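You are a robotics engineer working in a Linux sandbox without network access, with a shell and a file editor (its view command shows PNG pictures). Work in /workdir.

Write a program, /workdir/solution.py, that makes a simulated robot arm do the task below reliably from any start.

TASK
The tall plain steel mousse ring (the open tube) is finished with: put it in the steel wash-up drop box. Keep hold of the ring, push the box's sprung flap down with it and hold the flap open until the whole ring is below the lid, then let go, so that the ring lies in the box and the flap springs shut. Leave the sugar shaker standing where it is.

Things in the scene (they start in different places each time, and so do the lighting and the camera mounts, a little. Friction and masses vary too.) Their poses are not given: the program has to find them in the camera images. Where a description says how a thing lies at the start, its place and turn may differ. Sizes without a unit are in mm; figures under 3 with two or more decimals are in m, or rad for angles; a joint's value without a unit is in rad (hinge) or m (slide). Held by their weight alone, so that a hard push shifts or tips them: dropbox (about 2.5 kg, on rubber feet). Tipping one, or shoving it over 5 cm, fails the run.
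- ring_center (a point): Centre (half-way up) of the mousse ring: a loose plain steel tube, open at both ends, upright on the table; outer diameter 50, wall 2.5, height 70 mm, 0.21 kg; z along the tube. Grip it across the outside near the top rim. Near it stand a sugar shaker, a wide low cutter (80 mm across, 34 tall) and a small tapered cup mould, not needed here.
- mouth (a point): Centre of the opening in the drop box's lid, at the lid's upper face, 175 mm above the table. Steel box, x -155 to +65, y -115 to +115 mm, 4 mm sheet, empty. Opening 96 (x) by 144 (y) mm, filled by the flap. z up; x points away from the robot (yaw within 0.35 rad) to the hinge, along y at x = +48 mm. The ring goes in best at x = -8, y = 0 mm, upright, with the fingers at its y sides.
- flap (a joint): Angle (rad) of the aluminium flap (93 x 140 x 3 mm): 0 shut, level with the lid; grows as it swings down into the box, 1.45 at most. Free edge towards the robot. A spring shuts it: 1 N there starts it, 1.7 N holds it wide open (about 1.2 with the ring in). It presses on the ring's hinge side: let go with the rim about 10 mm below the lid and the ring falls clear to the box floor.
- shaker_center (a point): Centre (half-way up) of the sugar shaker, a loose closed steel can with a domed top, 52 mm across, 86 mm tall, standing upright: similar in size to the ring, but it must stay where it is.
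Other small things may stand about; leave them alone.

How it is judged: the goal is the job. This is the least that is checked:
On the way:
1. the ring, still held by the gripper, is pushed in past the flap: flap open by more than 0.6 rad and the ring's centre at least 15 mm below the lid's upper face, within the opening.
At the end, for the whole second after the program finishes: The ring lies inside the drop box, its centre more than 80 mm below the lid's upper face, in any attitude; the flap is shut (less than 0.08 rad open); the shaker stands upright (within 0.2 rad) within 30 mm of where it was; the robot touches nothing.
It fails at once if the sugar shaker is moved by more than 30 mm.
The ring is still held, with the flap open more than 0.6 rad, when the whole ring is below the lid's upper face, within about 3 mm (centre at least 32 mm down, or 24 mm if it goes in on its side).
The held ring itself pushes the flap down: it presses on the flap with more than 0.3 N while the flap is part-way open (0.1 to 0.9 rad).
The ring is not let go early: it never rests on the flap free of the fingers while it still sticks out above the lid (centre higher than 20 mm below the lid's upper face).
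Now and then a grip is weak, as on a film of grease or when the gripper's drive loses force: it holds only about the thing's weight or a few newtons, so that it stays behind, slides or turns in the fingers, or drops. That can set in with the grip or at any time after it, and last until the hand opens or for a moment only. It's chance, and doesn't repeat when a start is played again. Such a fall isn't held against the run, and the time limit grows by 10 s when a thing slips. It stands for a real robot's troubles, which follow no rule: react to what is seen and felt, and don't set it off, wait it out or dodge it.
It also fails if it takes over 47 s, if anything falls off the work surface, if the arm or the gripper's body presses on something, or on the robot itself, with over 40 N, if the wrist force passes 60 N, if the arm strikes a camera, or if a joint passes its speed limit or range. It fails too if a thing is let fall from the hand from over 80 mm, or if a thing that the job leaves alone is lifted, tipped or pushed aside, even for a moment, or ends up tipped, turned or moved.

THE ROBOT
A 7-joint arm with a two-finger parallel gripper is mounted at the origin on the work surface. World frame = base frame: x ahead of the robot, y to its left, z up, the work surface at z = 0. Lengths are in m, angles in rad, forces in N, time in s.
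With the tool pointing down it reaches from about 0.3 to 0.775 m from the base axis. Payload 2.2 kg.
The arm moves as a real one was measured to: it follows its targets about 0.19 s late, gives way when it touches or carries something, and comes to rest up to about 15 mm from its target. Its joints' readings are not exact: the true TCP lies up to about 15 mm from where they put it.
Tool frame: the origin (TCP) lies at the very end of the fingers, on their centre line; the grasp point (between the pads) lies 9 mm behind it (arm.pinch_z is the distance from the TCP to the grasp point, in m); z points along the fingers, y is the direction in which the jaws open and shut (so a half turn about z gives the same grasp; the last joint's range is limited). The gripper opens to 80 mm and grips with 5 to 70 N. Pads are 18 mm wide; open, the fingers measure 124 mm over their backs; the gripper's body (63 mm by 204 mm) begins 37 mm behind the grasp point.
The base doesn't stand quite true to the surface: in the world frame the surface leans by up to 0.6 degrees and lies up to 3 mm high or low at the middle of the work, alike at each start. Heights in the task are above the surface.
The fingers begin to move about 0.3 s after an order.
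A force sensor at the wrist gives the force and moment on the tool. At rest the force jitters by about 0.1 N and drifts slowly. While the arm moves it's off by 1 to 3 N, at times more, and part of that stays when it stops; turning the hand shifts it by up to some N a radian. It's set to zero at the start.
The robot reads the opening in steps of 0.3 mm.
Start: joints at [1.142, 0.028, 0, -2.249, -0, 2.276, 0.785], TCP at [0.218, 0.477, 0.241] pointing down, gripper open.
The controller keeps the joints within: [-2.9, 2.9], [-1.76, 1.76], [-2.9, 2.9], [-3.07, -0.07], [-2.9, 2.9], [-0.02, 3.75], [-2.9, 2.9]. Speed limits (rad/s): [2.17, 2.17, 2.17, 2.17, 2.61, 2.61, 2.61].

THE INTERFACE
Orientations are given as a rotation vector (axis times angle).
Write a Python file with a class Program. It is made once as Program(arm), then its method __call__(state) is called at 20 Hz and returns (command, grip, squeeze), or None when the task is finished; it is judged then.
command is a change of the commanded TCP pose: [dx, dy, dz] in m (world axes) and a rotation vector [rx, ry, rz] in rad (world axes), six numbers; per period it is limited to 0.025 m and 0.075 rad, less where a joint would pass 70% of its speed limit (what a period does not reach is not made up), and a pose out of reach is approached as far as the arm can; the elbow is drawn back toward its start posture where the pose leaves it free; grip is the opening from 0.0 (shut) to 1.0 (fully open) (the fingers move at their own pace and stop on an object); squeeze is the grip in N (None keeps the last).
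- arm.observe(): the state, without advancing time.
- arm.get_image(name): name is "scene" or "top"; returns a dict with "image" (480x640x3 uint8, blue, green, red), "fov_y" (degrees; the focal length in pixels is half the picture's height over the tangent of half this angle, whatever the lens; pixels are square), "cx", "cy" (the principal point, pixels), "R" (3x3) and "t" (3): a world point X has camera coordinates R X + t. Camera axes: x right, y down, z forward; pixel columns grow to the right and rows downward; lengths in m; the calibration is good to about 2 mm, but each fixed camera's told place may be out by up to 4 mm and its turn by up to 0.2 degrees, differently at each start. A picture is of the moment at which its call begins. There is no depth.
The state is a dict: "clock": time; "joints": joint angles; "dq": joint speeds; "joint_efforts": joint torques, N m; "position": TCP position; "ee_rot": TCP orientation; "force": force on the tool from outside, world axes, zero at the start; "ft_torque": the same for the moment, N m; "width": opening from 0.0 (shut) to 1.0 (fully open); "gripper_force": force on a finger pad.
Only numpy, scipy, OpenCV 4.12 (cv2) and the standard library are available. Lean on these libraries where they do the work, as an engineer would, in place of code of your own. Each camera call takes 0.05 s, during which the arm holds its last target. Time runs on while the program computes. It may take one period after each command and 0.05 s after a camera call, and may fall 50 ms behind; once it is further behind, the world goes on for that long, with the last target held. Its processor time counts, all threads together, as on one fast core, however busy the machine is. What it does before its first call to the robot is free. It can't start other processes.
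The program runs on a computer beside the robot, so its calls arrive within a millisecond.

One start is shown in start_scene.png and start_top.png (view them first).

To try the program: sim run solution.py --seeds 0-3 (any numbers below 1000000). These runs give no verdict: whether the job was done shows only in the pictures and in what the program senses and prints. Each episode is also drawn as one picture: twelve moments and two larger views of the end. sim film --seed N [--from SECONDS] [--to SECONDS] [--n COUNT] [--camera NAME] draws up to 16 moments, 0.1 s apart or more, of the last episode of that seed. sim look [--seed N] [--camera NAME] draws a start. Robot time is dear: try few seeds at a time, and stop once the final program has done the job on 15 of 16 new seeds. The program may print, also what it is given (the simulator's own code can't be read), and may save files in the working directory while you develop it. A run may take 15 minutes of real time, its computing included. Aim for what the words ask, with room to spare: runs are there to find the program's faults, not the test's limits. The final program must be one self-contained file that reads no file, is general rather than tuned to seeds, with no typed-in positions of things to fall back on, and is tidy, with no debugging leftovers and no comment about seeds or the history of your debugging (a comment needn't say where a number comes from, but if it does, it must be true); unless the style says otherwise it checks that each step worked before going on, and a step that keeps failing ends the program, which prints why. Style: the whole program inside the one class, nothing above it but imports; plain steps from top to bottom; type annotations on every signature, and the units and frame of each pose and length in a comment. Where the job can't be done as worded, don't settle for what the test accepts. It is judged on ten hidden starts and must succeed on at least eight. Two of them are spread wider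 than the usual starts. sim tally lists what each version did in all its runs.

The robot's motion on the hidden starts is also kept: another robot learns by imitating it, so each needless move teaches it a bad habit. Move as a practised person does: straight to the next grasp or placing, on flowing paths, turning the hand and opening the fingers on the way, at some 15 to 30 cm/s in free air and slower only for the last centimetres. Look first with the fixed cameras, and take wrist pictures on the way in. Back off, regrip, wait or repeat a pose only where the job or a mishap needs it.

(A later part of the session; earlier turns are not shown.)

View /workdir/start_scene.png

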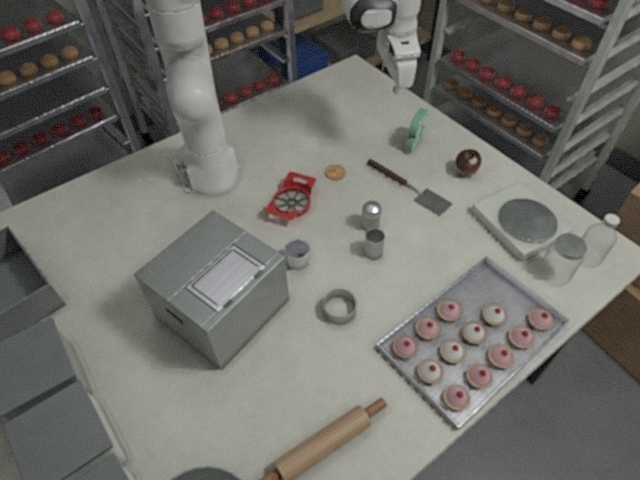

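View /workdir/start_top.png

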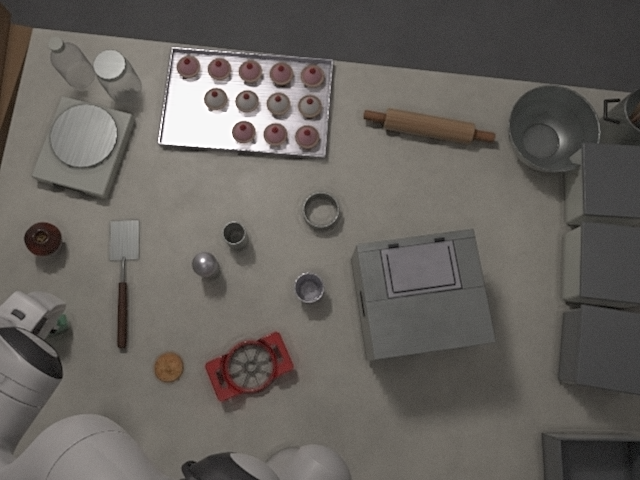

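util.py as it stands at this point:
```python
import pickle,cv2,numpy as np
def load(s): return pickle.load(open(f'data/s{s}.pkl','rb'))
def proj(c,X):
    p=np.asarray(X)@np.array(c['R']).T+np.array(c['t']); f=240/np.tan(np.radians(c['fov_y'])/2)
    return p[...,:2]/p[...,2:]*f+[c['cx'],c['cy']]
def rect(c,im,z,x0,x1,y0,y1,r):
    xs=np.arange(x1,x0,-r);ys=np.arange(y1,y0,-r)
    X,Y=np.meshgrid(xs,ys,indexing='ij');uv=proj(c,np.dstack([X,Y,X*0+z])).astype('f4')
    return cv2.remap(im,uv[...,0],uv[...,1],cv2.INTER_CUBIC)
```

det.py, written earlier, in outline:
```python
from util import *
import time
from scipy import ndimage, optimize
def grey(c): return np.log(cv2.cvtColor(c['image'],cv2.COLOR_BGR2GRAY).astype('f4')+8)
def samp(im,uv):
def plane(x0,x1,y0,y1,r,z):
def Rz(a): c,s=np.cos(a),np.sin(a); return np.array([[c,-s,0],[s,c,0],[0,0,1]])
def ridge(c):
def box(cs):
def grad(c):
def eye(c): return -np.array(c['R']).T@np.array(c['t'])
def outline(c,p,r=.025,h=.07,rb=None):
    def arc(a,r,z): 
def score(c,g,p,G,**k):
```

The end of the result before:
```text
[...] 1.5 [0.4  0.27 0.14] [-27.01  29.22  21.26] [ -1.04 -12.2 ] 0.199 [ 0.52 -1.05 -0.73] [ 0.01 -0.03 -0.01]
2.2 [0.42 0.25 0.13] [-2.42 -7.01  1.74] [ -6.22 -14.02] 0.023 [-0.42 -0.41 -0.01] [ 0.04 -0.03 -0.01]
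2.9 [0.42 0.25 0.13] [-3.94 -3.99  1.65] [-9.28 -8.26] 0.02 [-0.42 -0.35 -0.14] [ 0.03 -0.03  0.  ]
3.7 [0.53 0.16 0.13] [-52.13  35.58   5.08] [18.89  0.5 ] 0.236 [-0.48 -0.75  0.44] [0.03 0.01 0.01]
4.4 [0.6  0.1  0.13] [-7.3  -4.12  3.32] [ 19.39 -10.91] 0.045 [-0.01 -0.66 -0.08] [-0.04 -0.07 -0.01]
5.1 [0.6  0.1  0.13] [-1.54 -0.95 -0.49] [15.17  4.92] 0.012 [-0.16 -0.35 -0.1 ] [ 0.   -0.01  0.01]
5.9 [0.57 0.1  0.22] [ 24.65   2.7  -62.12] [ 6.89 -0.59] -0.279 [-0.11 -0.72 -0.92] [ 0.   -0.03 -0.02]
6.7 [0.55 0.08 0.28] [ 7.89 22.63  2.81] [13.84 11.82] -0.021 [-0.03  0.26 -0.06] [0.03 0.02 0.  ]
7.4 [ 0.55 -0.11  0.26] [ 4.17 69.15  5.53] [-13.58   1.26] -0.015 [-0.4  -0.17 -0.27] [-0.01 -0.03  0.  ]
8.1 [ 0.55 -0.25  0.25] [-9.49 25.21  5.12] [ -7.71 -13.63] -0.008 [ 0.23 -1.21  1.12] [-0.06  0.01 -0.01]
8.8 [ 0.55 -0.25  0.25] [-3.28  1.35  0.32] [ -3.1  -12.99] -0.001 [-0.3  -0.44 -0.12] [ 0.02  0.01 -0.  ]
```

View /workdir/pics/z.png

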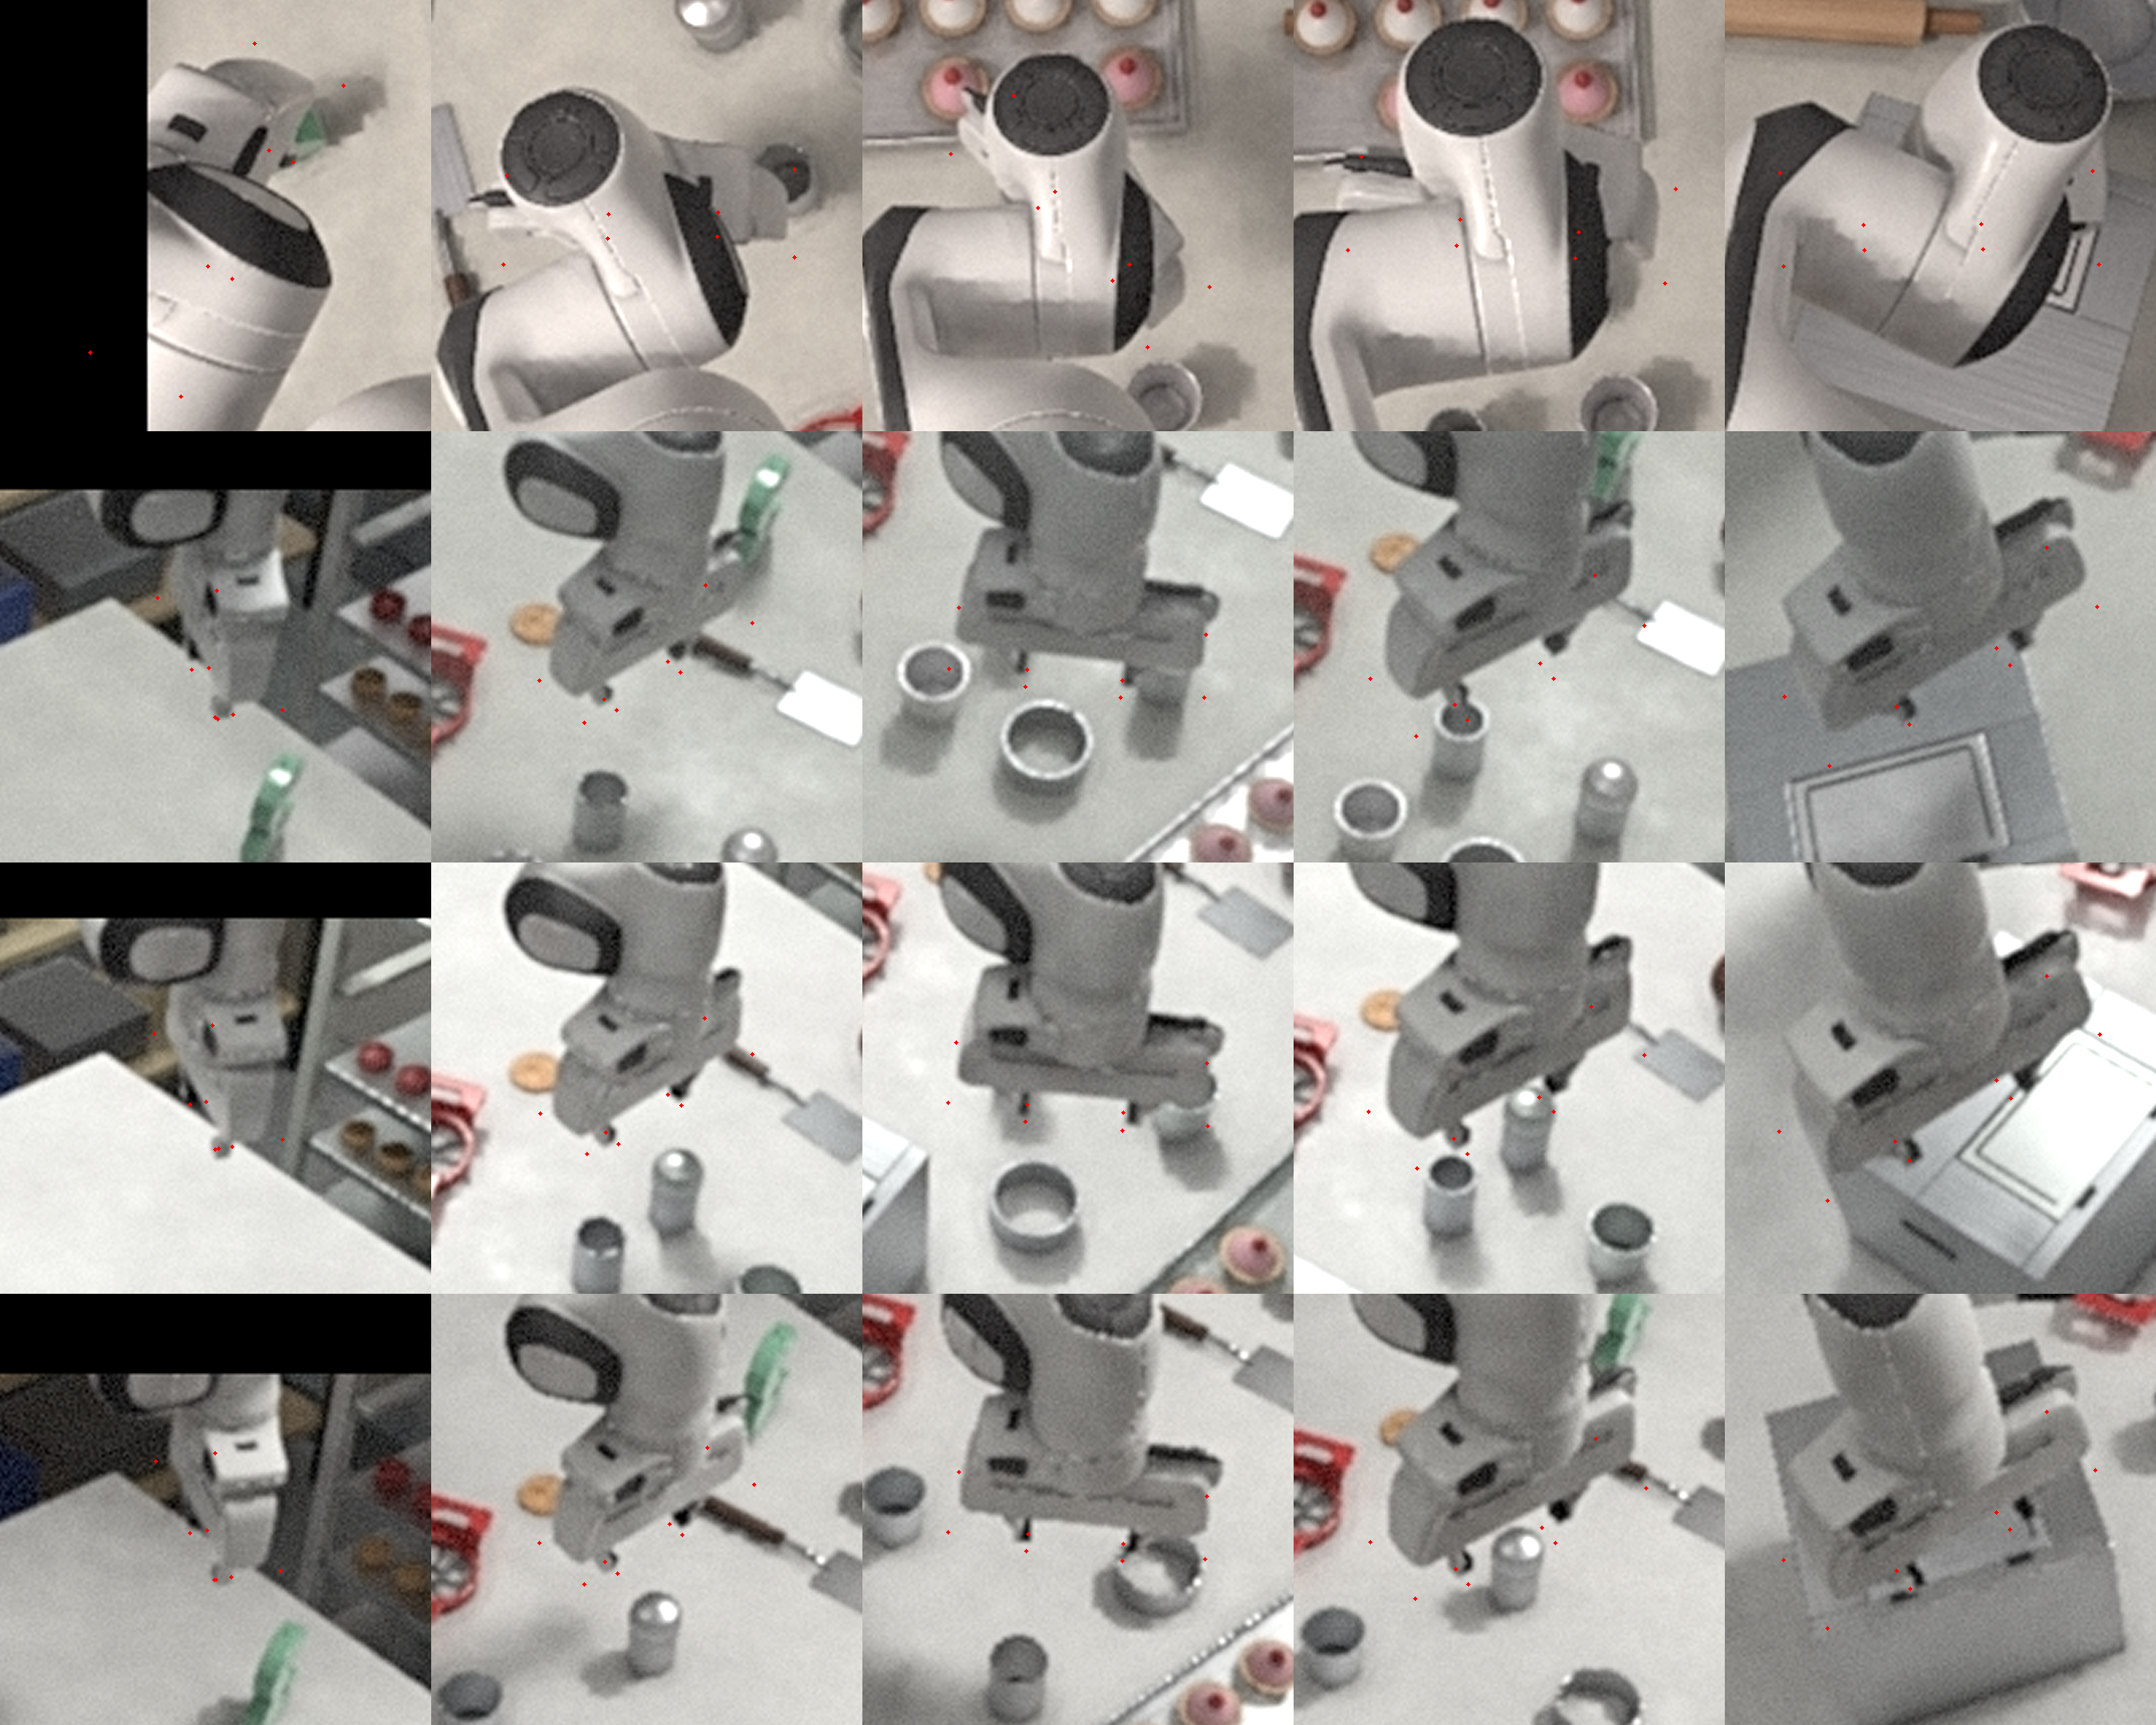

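```bash
cd /workdir; python3 - <<'E'
from util import *
from scipy.spatial.transform import Rotation as Rot
rows=[]
for s in (1,2):
    log,pics=pickle.load(open(f'data/p{s}.pkl','rb'))
    row=[]
    for P in pics[2:]:
        st=P[0];c=P[2];p=np.array(st['position'])
        u=proj(c,p+[0,0,.08]).astype(int)-53
        im=cv2.warpAffine(c['image'],np.array([[6,0,-6*u[0]],[0,6,-6*u[1]]],float),(640,600),flags=cv2.INTER_CUBIC); row.append(cv2.convertScaleAbs(im,alpha=1.4))
    rows.append(np.hstack(row))
rows.append(np.hstack([pics[1][2]['image'],pics[2][2]['image'],pics[4][2]['image']]))
rows.append(np.hstack([pics[1][1]['image'],pics[2][1]['image'],pics[4][1]['image']]))
cv2.imwrite('pics/z.png',np.vstack(rows))
E
```

View /workdir/pics/z.png

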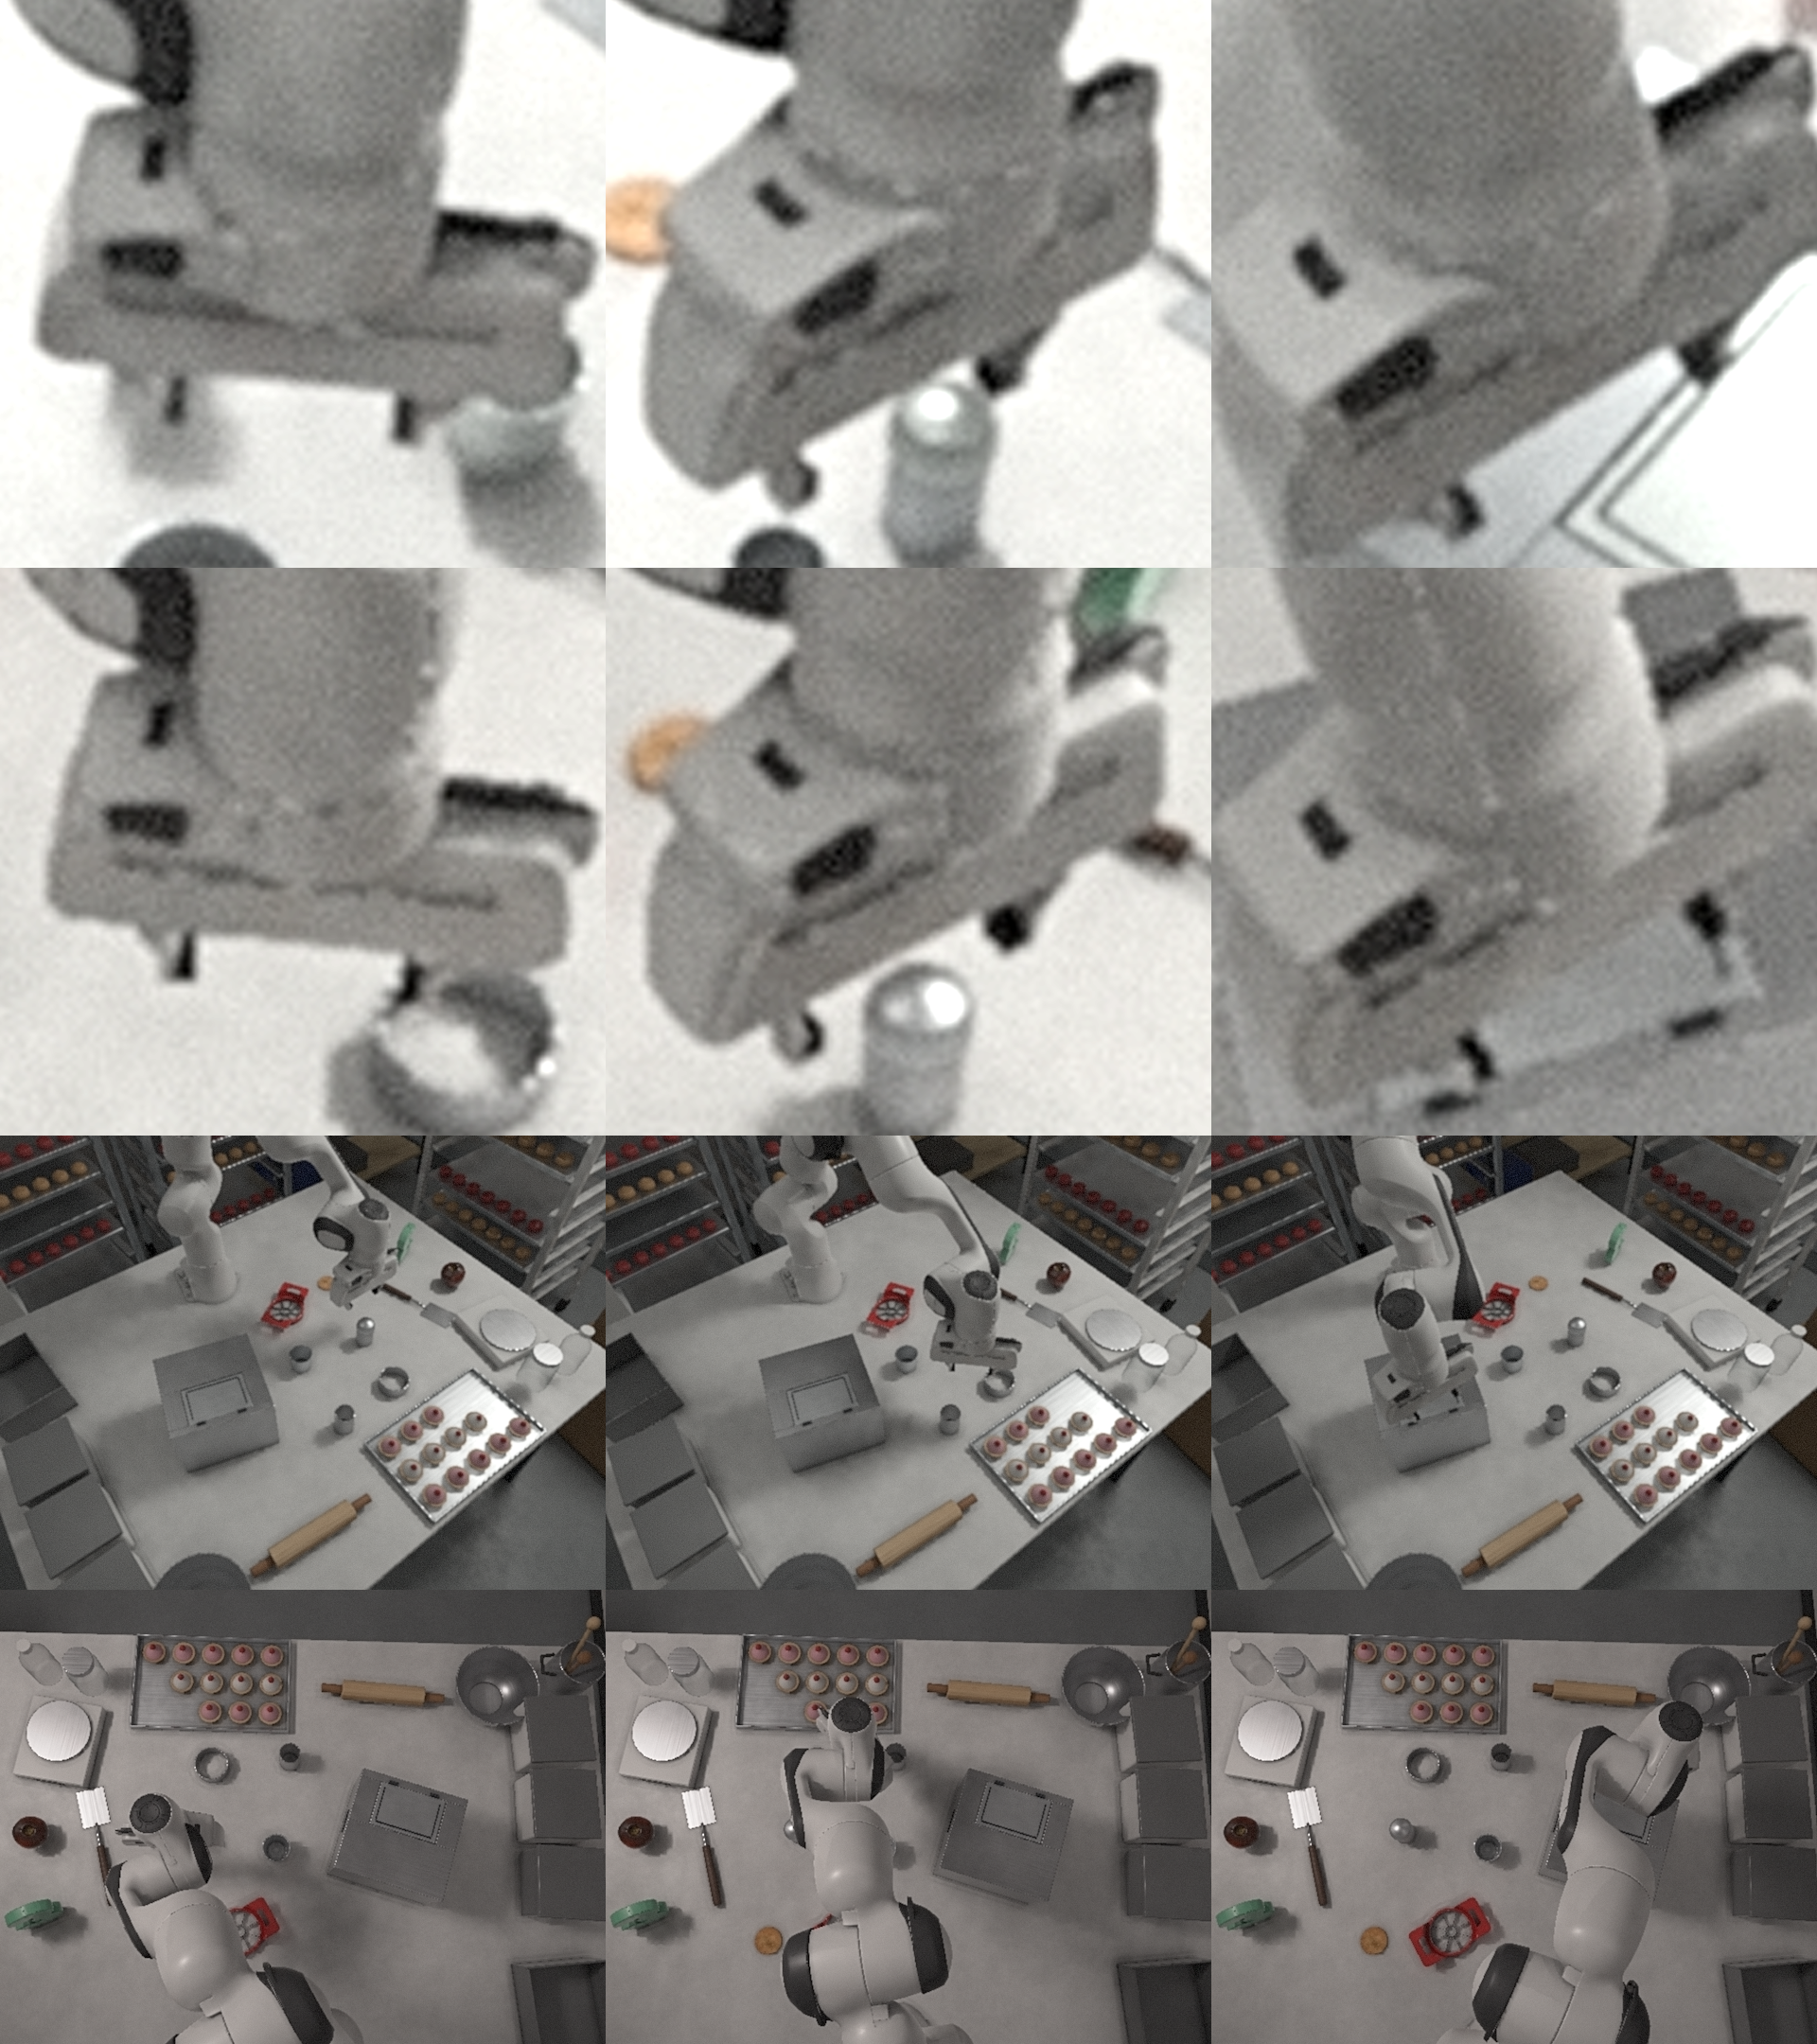

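```bash
cd /workdir; cat > kin.py <<'E'
from det import *
from scipy.spatial.transform import Rotation as Rot
np.set_printoptions(suppress=True,linewidth=200,precision=2)
DH=[(0,.333,0),(0,0,-1),(0,.316,1),(.0825,0,1),(-.0825,.384,-1),(0,0,1),(.088,0,1)]
def fk(q):
    T=np.eye(4);o=[]
    for (a,d,k),t in zip(DH,q):
        ca,sa=np.cos(k*np.pi/2),np.sin(k*np.pi/2);c,s=np.cos(t),np.sin(t)
        T=T@np.array([[c,-s,0,a],[s*ca,c*ca,-sa,-sa*d],[s*sa,c*sa,ca,ca*d],[0,0,0,1]]);o.append(T)
    return o
def cap(c,p):
    g=grad(c);a=np.linspace(0,2*np.pi,48,endpoint=False);C=np.c_[np.cos(a),np.sin(a),a*0]
    def sc(G,r,tx=0,ty=0):
        D=C+np.outer(C@[tx,ty,0],[0,0,1])
        o=proj(c,p+D*r)-proj(c,p);t=np.roll(o,1,0)-np.roll(o,-1,0);n=t[:,::-1]*[1,-1];n*=(np.sign((n*o).sum(1))/np.linalg.norm(n,axis=1))[:,None]
        v=samp(g,G[:,None]+o);return ((v*n).sum(-1)/(np.linalg.norm(v,axis=-1)+.1)).mean(1)
    G=np.mgrid[-25:26,-25:26].reshape(2,-1).T+proj(c,p)
    b=max(((s.max(),*G[s.argmax()],r) for r in(.026,.028,.03,.032) for s in [sc(G,r)]))
    x=np.r_[b[1:],0,0];o=optimize.minimize(lambda x:-sc(x[None,:2],*x[2:])[0],x,method='Nelder-Mead',options=dict(initial_simplex=x+np.vstack([np.zeros(5),np.diag([1,1,.001,.1,.1])])))
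    return o.x,-o.fun
if __name__=='__main__':
  for k in range(1,5):
    for s in range(3):
        st,*cs=pickle.load(open(f'data/p{s}.pkl','rb'))[1][k];F=fk(st['joints']);p=F[6][:3,3]-F[6][:3,2]*.08
        o=[cap(c,p) for c in cs]
        r=optimize.least_squares(lambda X:np.concatenate([proj(c,X)-x[0][:2] for c,x in zip(cs,o)]),p)
        print(k,s,(st['position']-F[6][:3,3])@F[6][:3,:3]*1000,(r.x-p)*1000,r.fun,[np.r_[x[0][2]*1000,x[0][3:],x[1]] for x in o])
  print(F[6][:3,:3].T@Rot.from_rotvec(st['ee_rot']).as_matrix())
E
python3 kin.py
```

```text
1 0 [ -0.   -0.  219.2] [ 1.08 -1.79 -3.39] [ 0.3   0.21  0.5  -0.12] [array([33.03, -0.17, -0.08,  0.77]), array([33.56, -0.12, -0.13,  0.6 ])]
1 1 [ -0.   -0.  219.2] [ -3.37   5.99 -17.59] [ 0.55  0.39  0.87 -0.21] [array([33.38, -0.2 , -0.1 ,  0.79]), array([33.17, -0.15, -0.15,  0.67])]
1 2 [ -0.   -0.  219.2] [ 0.87 -2.83 -4.29] [ 1.25  0.93  2.03 -0.46] [array([33.36, -0.23, -0.07,  0.77]), array([25.75, -0.32,  0.1 ,  0.57])]
2 0 [ -0.    0.  219.2] [ 1.12 -0.41 -9.18] [ 0.66  0.44  0.89 -0.21] [array([33.01, -0.18,  0.02,  0.78]), array([33.34, -0.06, -0.12,  0.54])]
2 1 [ -0.   -0.  219.2] [ -2.82   5.68 -18.86] [ 0.65  0.44  0.85 -0.19] [array([33.05, -0.2 ,  0.03,  0.79]), array([32.76, -0.25, -0.06,  0.67])]
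2 2 [ -0.    0.  219.2] [ 2.49  0.49 -8.73] [ 0.29  0.21  0.39 -0.08] [array([33.55, -0.22, -0.01,  0.75]), array([32.87, -0.26, -0.08,  0.69])]
3 0 [ -0.   -0.  219.2] [-1.51 -0.67  0.05] [ 0.52  0.36  0.75 -0.18] [array([33.22, -0.2 ,  0.01,  0.78]), array([34.76, -0.17, -0.14,  0.61])]
3 1 [ -0.   -0.  219.2] [ -4.76   5.15 -10.61] [ 0.65  0.46  0.9  -0.21] [array([33.06, -0.18,  0.02,  0.8 ]), array([33.77, -0.2 , -0.08,  0.67])]
3 2 [ -0.   -0.  219.2] [-2.49 -2.    0.23] [ 2.04  1.51  2.91 -0.65] [array([33.31, -0.2 ,  0.  ,  0.75]), array([25.67, -0.23,  0.21,  0.57])]
4 0 [ -0.   -0.  219.2] [  2.49   0.07 -11.97] [ 1.06  0.46  1.2  -0.1 ] [array([33.27, -0.19,  0.12,  0.77]), array([31.87, -0.05,  0.08,  0.41])]
4 1 [ -0.   -0.  219.2] [  0.4    4.79 -22.16] [-0.21 -0.09 -0.22  0.02] [array([33.15, -0.19,  0.14,  0.77]), array([28.17, -0.19,  0.46,  0.49])]
4 2 [ -0.   -0.  219.2] [  4.26   1.22 -10.27] [ 0.06  0.03  0.07 -0.01] [array([33.55, -0.21,  0.09,  0.77]), array([31.89, -0.27,  0.18,  0.72])]
[[ 0.71  0.71 -0.  ]
 [-0.71  0.71 -0.  ]
 [-0.    0.    1.  ]]
```

```bash
cd /workdir; cat > ba.py <<'E'
from kin import *
def tool(q):
    F=fk(q)[6];return F[:3,3]+F[:3,2]*.2192,F[:3,:3]@Rz(-np.pi/4)
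def blob(c,u,w=4):
    g=cv2.GaussianBlur(cv2.cvtColor(c['image'],6).astype('f4'),(0,0),.6);u0=np.round(u).astype(int)-15
    P=g[u0[1]:u0[1]+31,u0[0]:u0[0]+31];S=cv2.GaussianBlur(P,(0,0),1)[15-w:16+w,15-w:16+w];i=np.array(np.unravel_index(S.argmin(),S.shape))+15-w
    th=(P[tuple(i)]+np.median(P[8:23,8:23]))/2;L,_=ndimage.label(P<th);m=L==L[tuple(i)]
    return np.array(ndimage.center_of_mass(m*(th-P)**0))[::-1]+u0
if __name__=='__main__':
  pics=pickle.load(open('data/p2.pkl','rb'))[1];k=1920/1817
  click={'slot':[(158,722),(779,766),(1326,829)],'sock':[(147,820),(835,860),(1388,934)],'padR':[(408,985),(1008,928),(1705,914)],'padL':[(184,960),(810,1033),(1474,1056)]}
  M={}
  for n,cl in click.items():
    def f(X):
        r=[]
        for j,(st,_,c) in enumerate(pics[2:]):
            p,R=tool(st['joints']);u=proj(c,p+[0,0,.08]).astype(int)-53;r.append(proj(c,p+R@X+[-.002,0,.008])-(u+(np.array(cl[j])*k-[640*j,600])/6))
        return np.concatenate(r)
    o=optimize.least_squares(f,[0,0,0.]);print(n,o.x*1000,o.fun);M[n]=o.x
  M['padR']=np.array([0,-.042,-.009]);M['padL']=np.array([0,.042,-.009])
  obs=[]
  for s in range(3):
    pics=pickle.load(open(f'data/p{s}.pkl','rb'))[1];cs=pics[0][1:];R=ring(cs)[0];b=box(cs)[1]
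    for i in (0,1):
        obs.append((s,i,cs[i],'ring',None,proj(cs[i],np.r_[R[3+5*i:5+5*i],.05])));obs.append((s,i,cs[i],'box',None,proj(cs[i],np.r_[b[i][:2],.175])))
    for st,*cs in pics[1:]:
        q=np.array(st['joints']);F=fk(q);p,R=tool(q)
        for i in (0,1):
            x,v=cap(cs[i],F[6][:3,3]-F[6][:3,2]*.075)
            if abs(x[2]-.033)<.002 and v>.5: obs.append((s,i,cs[i],'cap',q,x[:2]))
        c=cs[1];u={n:proj(c,p+R@M[n]+[-.002,0,.008]) for n in M};sh=blob(c,u['slot'],6)-u['slot']
        for n in ('slot','sock'): obs.append((s,1,c,n,q,blob(c,u[n]+sh)))
        g=cv2.GaussianBlur(grey(c),(0,0),1.2)
        for n in ('padR','padL'):
            G=np.mgrid[-3:3:.2,-3:3:.2].reshape(2,-1).T+u[n]+sh; obs.append((s,1,c,n,q,G[samp(g,G).argmin()]))
  def f(x,show=False,ps=.002):
    g=x[:16];S=x[16:].reshape(3,23);r=[]
    for s,i,c,n,q,u in obs:
        v=S[s]
        if n=='ring':X=np.r_[v[19:21],.05]
        elif n=='box':X=np.r_[v[21:23],.175]
        else:
            q=q+g[:7]+v[12:19]
            if n=='cap':F=fk(q)[5];X=F[:3,3]+F[:3,:3]@g[7:10]
            else: p,R=tool(q);X=p+R@{**M,'slot':g[10:13],'sock':g[13:16]}[n]
        e=eye(c);X=X+v[6*i:6*i+3]+np.cross(v[6*i+3:6*i+6],X-e);d=proj(c,X)-u;r.append(d/(1 if 'pad' in n else .4))
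        if show:print(s,i,n,d,end='; ')
    return np.concatenate(r+[g[:7]/.01,(S[:,:19]/np.r_[[.0025]*3,[.002]*3,[.0025]*3,[.002]*3,[ps]*7]).ravel()])
  x=np.r_[np.zeros(7),.088,.075,0,M['slot'],M['sock'],np.tile(np.r_[np.zeros(19),.5,.1,.5,-.2],3)]
  for ps in(.0001,.006):
    o=optimize.least_squares(f,x,loss='soft_l1',x_scale=.003,kwargs=dict(ps=ps),max_nfev=40);x=o.x
    if ps<.001:f(x,1)
    print('\n',o.cost,x[:16]*1000);print(x[16:].reshape(3,23)[:,:19]*1000)
    for s in range(3): print([(tool(st['joints']+x[:7]+x[16+23*s:][12:19])[0]-st['position'])*1000 for st,_,_ in pics])
E
python3 ba.py
```

```text
slot [   5.09   53.52 -147.76] [ 0.67  1.53  1.61  1.33 -2.53 -1.78]
sock [  38.3    53.89 -134.46] [ 0.45  1.05  1.47  1.4  -2.1  -1.62]
padR [  8.89 -49.15 -15.55] [ 1.16  0.47  2.32  1.98 -3.24 -1.39]
padL [ 10.04  38.04 -14.15] [ 1.01  1.53  1.92  1.23 -3.13 -1.54]
0 0 ring [ 1.53 -0.43]; 0 0 box [-16.1   16.89]; 0 1 ring [0.01 1.05]; 0 1 box [  5.75 -20.76]; 0 0 cap [0.26 0.19]; 0 1 cap [-1.22 -0.14]; 0 1 slot [-0.34 -0.81]; 0 1 sock [ 0.48 -0.66]; 0 1 padR [-0.62 -0.8 ]; 0 1 padL [-0.31 -1.86]; 0 0 cap [-0.29 -0.25]; 0 1 cap [ 0.2  -1.35]; 0 1 slot [-1.51 14.52]; 0 1 sock [ 0.27 -0.88]; 0 1 padR [1.52 8.43]; 0 1 padL [0.17 3.94]; 0 0 cap [-0.23  0.5 ]; 0 1 cap [0.17 2.44]; 0 1 slot [0.02 1.12]; 0 1 sock [-0.32  1.7 ]; 0 1 padR [0.23 2.24]; 0 1 padL [0.62 1.52]; 0 0 cap [ 0.28 -0.38]; 0 1 slot [-0.46 -0.66]; 0 1 sock [0.02 0.02]; 0 1 padR [0.41 1.04]; 0 1 padL [ 0.87 -1.18]; 1 0 ring [ 0.48 -1.66]; 1 0 box [-0.14  0.17]; 1 1 ring [ 0.06 -0.54]; 1 1 box [-0.22  0.91]; 1 0 cap [0.23 0.2 ]; 1 1 cap [-0.8   0.11]; 1 1 slot [ 0.09 -0.34]; 1 1 sock [ 0.18 -0.35]; 1 1 padR [-0.28 -1.17]; 1 1 padL [ 0.17 -1.45]; 1 0 cap [-0.11 -0.29]; 1 1 cap [ 0.02 -0.29]; 1 1 slot [0.04 0.16]; 1 1 sock [ 0.07 -0.37]; 1 1 padR [-1.15 -1.81]; 1 1 padL [ 0.92 -1.5 ]; 1 0 cap [0.1  0.33]; 1 1 cap [0.27 3.52]; 1 1 slot [0.14 1.53]; 1 1 sock [-0.51  2.23]; 1 1 padR [0.21 1.93]; 1 1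 padL [0.83 1.37]; 1 0 cap [ 0.46 -0.06]; 1 1 slot [-0.08 -0.92]; 1 1 sock [-0.02 -0.04]; 1 1 padR [0.   0.44]; 1 1 padL [ 0.83 -0.26]; 2 0 ring [-22.95  27.86]; 2 0 box [-0.27  0.06]; 2 1 ring [ -0.1  -30.09]; 2 1 box [-0.2   0.33]; 2 0 cap [ 0.54 -0.04]; 2 1 slot [ 0.17 -0.1 ]; 2 1 sock [ 0.32 -0.32]; 2 1 padR [-0.38 -0.68]; 2 1 padL [ 0.09 -0.  ]; 2 0 cap [ 0.04 -0.51]; 2 1 cap [-0.32  0.22]; 2 1 slot [0.07 0.17]; 2 1 sock [ 0.1  -0.09]; 2 1 padR [-1.02 -1.98]; 2 1 padL [ 1.66 -1.69]; 2 0 cap [0.03 0.31]; 2 1 slot [0.16 1.63]; 2 1 sock [-0.11  2.39]; 2 1 padR [-0.05  2.97]; 2 1 padL [ 0.6  -1.65]; 2 0 cap [ 0.12 -0.22]; 2 1 cap [-0.16 -0.16]; 2 1 slot [-0.07 -0.78]; 2 1 sock [0.12 0.22]; 2 1 padR [-0.23  0.36]; 2 1 padL [ 0.59 -0.22]; 
 496.8297150103645 [   3.88   -6.35    8.9    -4.96    1.2   -11.75    0.12   88.68   66.18    4.66   -0.44   58.46 -146.93   33.37   59.03 -131.26]
[[ 2.84 -0.59  2.24  0.44 -0.44 -1.02 -0.02 -2.61  9.16  0.02 -0.16  2.22  0.   -0.    0.    0.    0.   -0.   -0.  ]
 [-0.6   0.48  0.14  4.49  2.59 -0.12 -0.03 -1.35  1.81 -0.06 -2.52  1.8  -0.01 -0.   -0.01  0.    0.    0.   -0.  ]
 [ 0.72  1.44  2.   -2.14 -4.04 -0.65 -0.19  1.12  1.44 -0.3  -1.06  1.55  0.01 -0.    0.01 -0.   -0.   -0.    0.  ]]
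[array([-7.88, -0.84,  0.15]), array([-6.75,  3.73,  0.14]), array([-5.05,  7.63,  0.34]), array([-5.32,  6.73,  0.31]), array([-0.36,  8.82,  0.3 ])]
[array([-7.87, -0.85,  0.15]), array([-6.74,  3.72,  0.14]), array([-5.05,  7.61,  0.34]), array([-5.32,  6.72,  0.31]), array([-0.37,  8.81,  0.3 ])]
[array([-7.89, -0.84,  0.15]), array([-6.75,  3.74,  0.14]), array([-5.06,  7.64,  0.33]), array([-5.33,  6.74,  0.3 ]), array([-0.36,  8.83,  0.3 ])]

 141.89377052016368 [  -2.75   -2.15   16.31    2.31    0.32  -22.23   -0.54   86.98   67.12    5.04   -1.11   59.05 -146.98   32.98   59.72 -131.78]
[[ 1.42 -0.13 -0.25  0.01 -1.34 -0.76 -2.55 -0.62  6.02 -0.42  0.77  1.89 -2.1   1.17  1.74  2.24  1.04 -2.46 -0.3 ]
 [-0.64  2.71 -1.69  1.62  2.49 -0.74 -0.83 -0.9   1.9  -1.98 -2.95  1.38 -0.4  -2.68  1.82 -1.01 -0.13 -0.97 -1.24]
 [ 2.02 -0.95  1.79 -0.07 -1.98 -0.85 -1.    0.99  0.58 -0.98 -0.07  0.78  1.46  0.54 -0.34 -0.29 -0.79 -0.05  1.35]]
[array([-7.91, -0.27,  0.36]), array([-6.27,  4.52, -0.18]), array([-4.9 ,  8.61, -0.59]), array([-5.08,  7.14,  0.35]), array([0.03, 9.14, 0.1 ])]
[array([-8.89, -0.53,  1.09]), array([-7.2 ,  5.  ,  0.61]), array([-5.47,  9.5 ,  0.53]), array([-5.86,  7.88,  1.22]), array([-0.13, 10.19,  1.05])]
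[array([-8.6 , -0.44, -0.2 ]), array([-7.08,  4.68, -0.56]), array([-5.49,  9.09, -0.93]), array([-5.56,  7.65, -0.21]), array([-0.06,  9.83, -0.41])]
```

```bash
cd /workdir; sed -i 's/for st,\*cs in pics\[1:\]:/for st,*cs in [pics[1],pics[2],pics[4]]:/; s/o=optimize.least_squares(f,x,loss=/x=optimize.least_squares(f,x,x_scale=.003,kwargs=dict(ps=ps),max_nfev=8).x;o=optimize.least_squares(f,x,loss=/; s/soft_l1/cauchy/; s/max_nfev=40/max_nfev=150/' ba.py; python3 ba.py | tail -22; python3 - <<'E'
from det import *
for s,p in ((0,(.479,.041)),(1,(.59,.253)),(3,(.589,.085)),(9,(.61,.07)),(10,(.584,.098)),(20,(.432,.049))):
    d=load(s);cs=[d['top'][0],d['scene'][0]];gs=[grad(c) for c in cs];p=np.r_[p,0]
    G=plane(p[0]-.02,p[0]+.02,p[1]-.02,p[1]+.02,.001,0).reshape(-1,3)
    print(max((round(sum(score(c,g,p,G,r=r,h=h,rb=rb).mean(1).max() for c,g in zip(cs,gs)),2),r,h,rb) for r in (.029,.03,.031,.032,.033) for h in(.045,.05,.055,.06) for rb in(.02,.022,.024,.026)))
E
```

```text
slot [   5.09   53.52 -147.76] [ 0.67  1.53  1.61  1.33 -2.53 -1.78]
sock [  38.3    53.89 -134.46] [ 0.45  1.05  1.47  1.4  -2.1  -1.62]
padR [  8.89 -49.15 -15.55] [ 1.16  0.47  2.32  1.98 -3.24 -1.39]
padL [ 10.04  38.04 -14.15] [ 1.01  1.53  1.92  1.23 -3.13 -1.54]
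0 0 ring [0.24 0.04]; 0 0 box [-0.36 -0.02]; 0 1 ring [ 0.47 -0.14]; 0 1 box [-0.23  0.08]; 0 0 cap [ 0.03 -0.02]; 0 1 cap [-0.32  0.46]; 0 1 slot [-0.29  0.05]; 0 1 sock [0.11 0.09]; 0 1 padR [-0.67  0.4 ]; 0 1 padL [-0.33 -0.88]; 0 0 cap [-0.15  0.11]; 0 1 cap [ 0.18 -0.17]; 0 1 slot [-1.85 15.53]; 0 1 sock [ 0.05 -0.2 ]; 0 1 padR [0.32 9.86]; 0 1 padL [-0.7   5.05]; 0 0 cap [ 0.15 -0.04]; 0 1 slot [ 0.01 -0.1 ]; 0 1 sock [0.18 0.12]; 0 1 padR [0.21 1.97]; 0 1 padL [ 0.88 -0.71]; 1 0 ring [-0.01 -0.07]; 1 0 box [0.   0.07]; 1 1 ring [-0.06 -2.4 ]; 1 1 box [0.04 0.06]; 1 0 cap [ 0.02 -0.  ]; 1 1 cap [ 0.01 -0.08]; 1 1 slot [0.15 0.12]; 1 1 sock [-0.13  0.02]; 1 1 padR [-0.19 -0.22]; 1 1 padL [ 0.27 -0.66]; 1 0 cap [-0.07  0.02]; 1 1 cap [0.2  0.03]; 1 1 slot [-0.12  0.81]; 1 1 sock [0.05 0.02]; 1 1 padR [-1.9  -0.58]; 1 1 padL [ 0.37 -0.48]; 1 0 cap [ 0.08 -0.07]; 1 1 slot [ 0.01 -0.44]; 1 1 sock [-0.18  0.05]; 1 1 padR [-0.22  1.45]; 1 1 padL [0.72 0.43]; 2 0 ring [1.39 0.02]; 2 0 box [-0.19  0.01]; 2 1 ring [ 0.11 -0.07]; 2 1 box [-0.14  0.11]; 2 0 cap [ 0.05 -0.02]; 2 1 slot [0.22 0.03]; 2 1 sock [ 0.04 -0.27]; 2 1 padR [-0.25 -0.02]; 2 1 padL [0.23 0.52]; 2 0 cap [-0.01  0.04]; 2 1 cap [-0.19  0.14]; 2 1 slot [-0.05  0.5 ]; 2 1 sock [ 0.16 -0.01]; 2 1 padR [-1.66 -1.05]; 2 1 padL [ 1.19 -0.94]; 2 0 cap [0.02 0.02]; 2 1 cap [ 0.11 -0.06]; 2 1 slot [-0.11 -0.52]; 2 1 sock [-0.09  0.1 ]; 2 1 padR [-0.46  1.16]; 2 1 padL [0.46 0.3 ]; 
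 31.216814129699735 [   0.99    2.9     8.29   -4.56   -1.64   -4.1     0.95   88.8    69.98    4.63   -1.44   58.4  -147.67   31.15   58.53 -131.08]
[[ 1.55  0.77  0.69  0.44 -1.3  -0.78  0.04 -0.99  2.21  0.26  5.48 -1.26 -0.01 -0.   -0.    0.   -0.    0.    0.  ]
 [-2.1   5.74 -1.52  0.54  1.33  0.08 -0.62  0.53 -0.56  0.19 -0.13  0.23  0.    0.    0.   -0.    0.   -0.   -0.  ]
 [ 2.02  0.53  1.96  0.15 -1.64  0.41 -0.99  2.42  0.01  0.7   0.69  0.34  0.    0.    0.   -0.    0.   -0.    0.  ]]
[array([-5.52, -0.81, -3.85]), array([-5.57,  1.87, -3.44]), array([-4.59,  4.84, -4.29]), array([-3.7 ,  4.55, -4.13]), array([-0.47,  6.  , -4.3 ])]
[array([-5.53, -0.81, -3.85]), array([-5.57,  1.87, -3.45]), array([-4.6 ,  4.85, -4.29]), array([-3.7 ,  4.55, -4.13]), array([-0.47,  6.  , -4.3 ])]
[array([-5.53, -0.81, -3.85]), array([-5.57,  1.87, -3.45]), array([-4.6 ,  4.85, -4.29]), array([-3.7 ,  4.56, -4.13]), array([-0.46,  6.01, -4.3 ])]

 29.81148470856904 [   0.9     2.53    7.67   -3.9    -1.43   -3.84    0.99   88.71   70.03    4.61   -1.44   58.41 -147.71   31.18   58.54 -131.17]
[[ 1.6   0.99 -0.03  0.36 -0.99 -0.03  0.08  0.24  0.3   0.33  6.5  -0.45 -1.38  1.05  0.91  1.59 -1.6   0.66  0.51]
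 [-1.82  5.78 -0.72  0.67  1.37 -0.08 -0.19  0.19  0.03  0.27 -0.19 -0.13  0.23 -0.08  0.5  -2.3   0.38  0.28 -0.28]
 [ 1.5   0.24  1.76  0.06 -2.23 -0.12 -0.97  1.47  0.36  0.56  0.57 -0.27  1.5  -0.08  0.35 -0.71  0.61 -2.51  0.12]]
[array([-4.39, -0.17, -3.16]), array([-4.21,  1.95, -2.9 ]), array([-3.39,  4.27, -3.74]), array([-2.57,  3.89, -3.43]), array([ 0.08,  4.81, -3.62])]
[array([-5.8 , -1.24, -4.27]), array([-6.11,  1.58, -3.76]), array([-5.12,  4.75, -4.61]), array([-4.16,  4.54, -4.56]), array([-0.85,  6.24, -4.71])]
[array([-6.34, -0.96, -3.82]), array([-6.24,  2.17, -3.43]), array([-5.13,  5.56, -4.23]), array([-4.31,  5.21, -4.09]), array([-0.57,  6.92, -4.24])]
(np.float64(1.17), 0.029, 0.06, 0.026)
(np.float64(1.26), 0.029, 0.06, 0.026)
(np.float64(1.3), 0.03, 0.045, 0.026)
(np.float64(1.27), 0.029, 0.06, 0.026)
(np.float64(1.24), 0.029, 0.06, 0.026)
(np.float64(1.31), 0.029, 0.05, 0.026)
```

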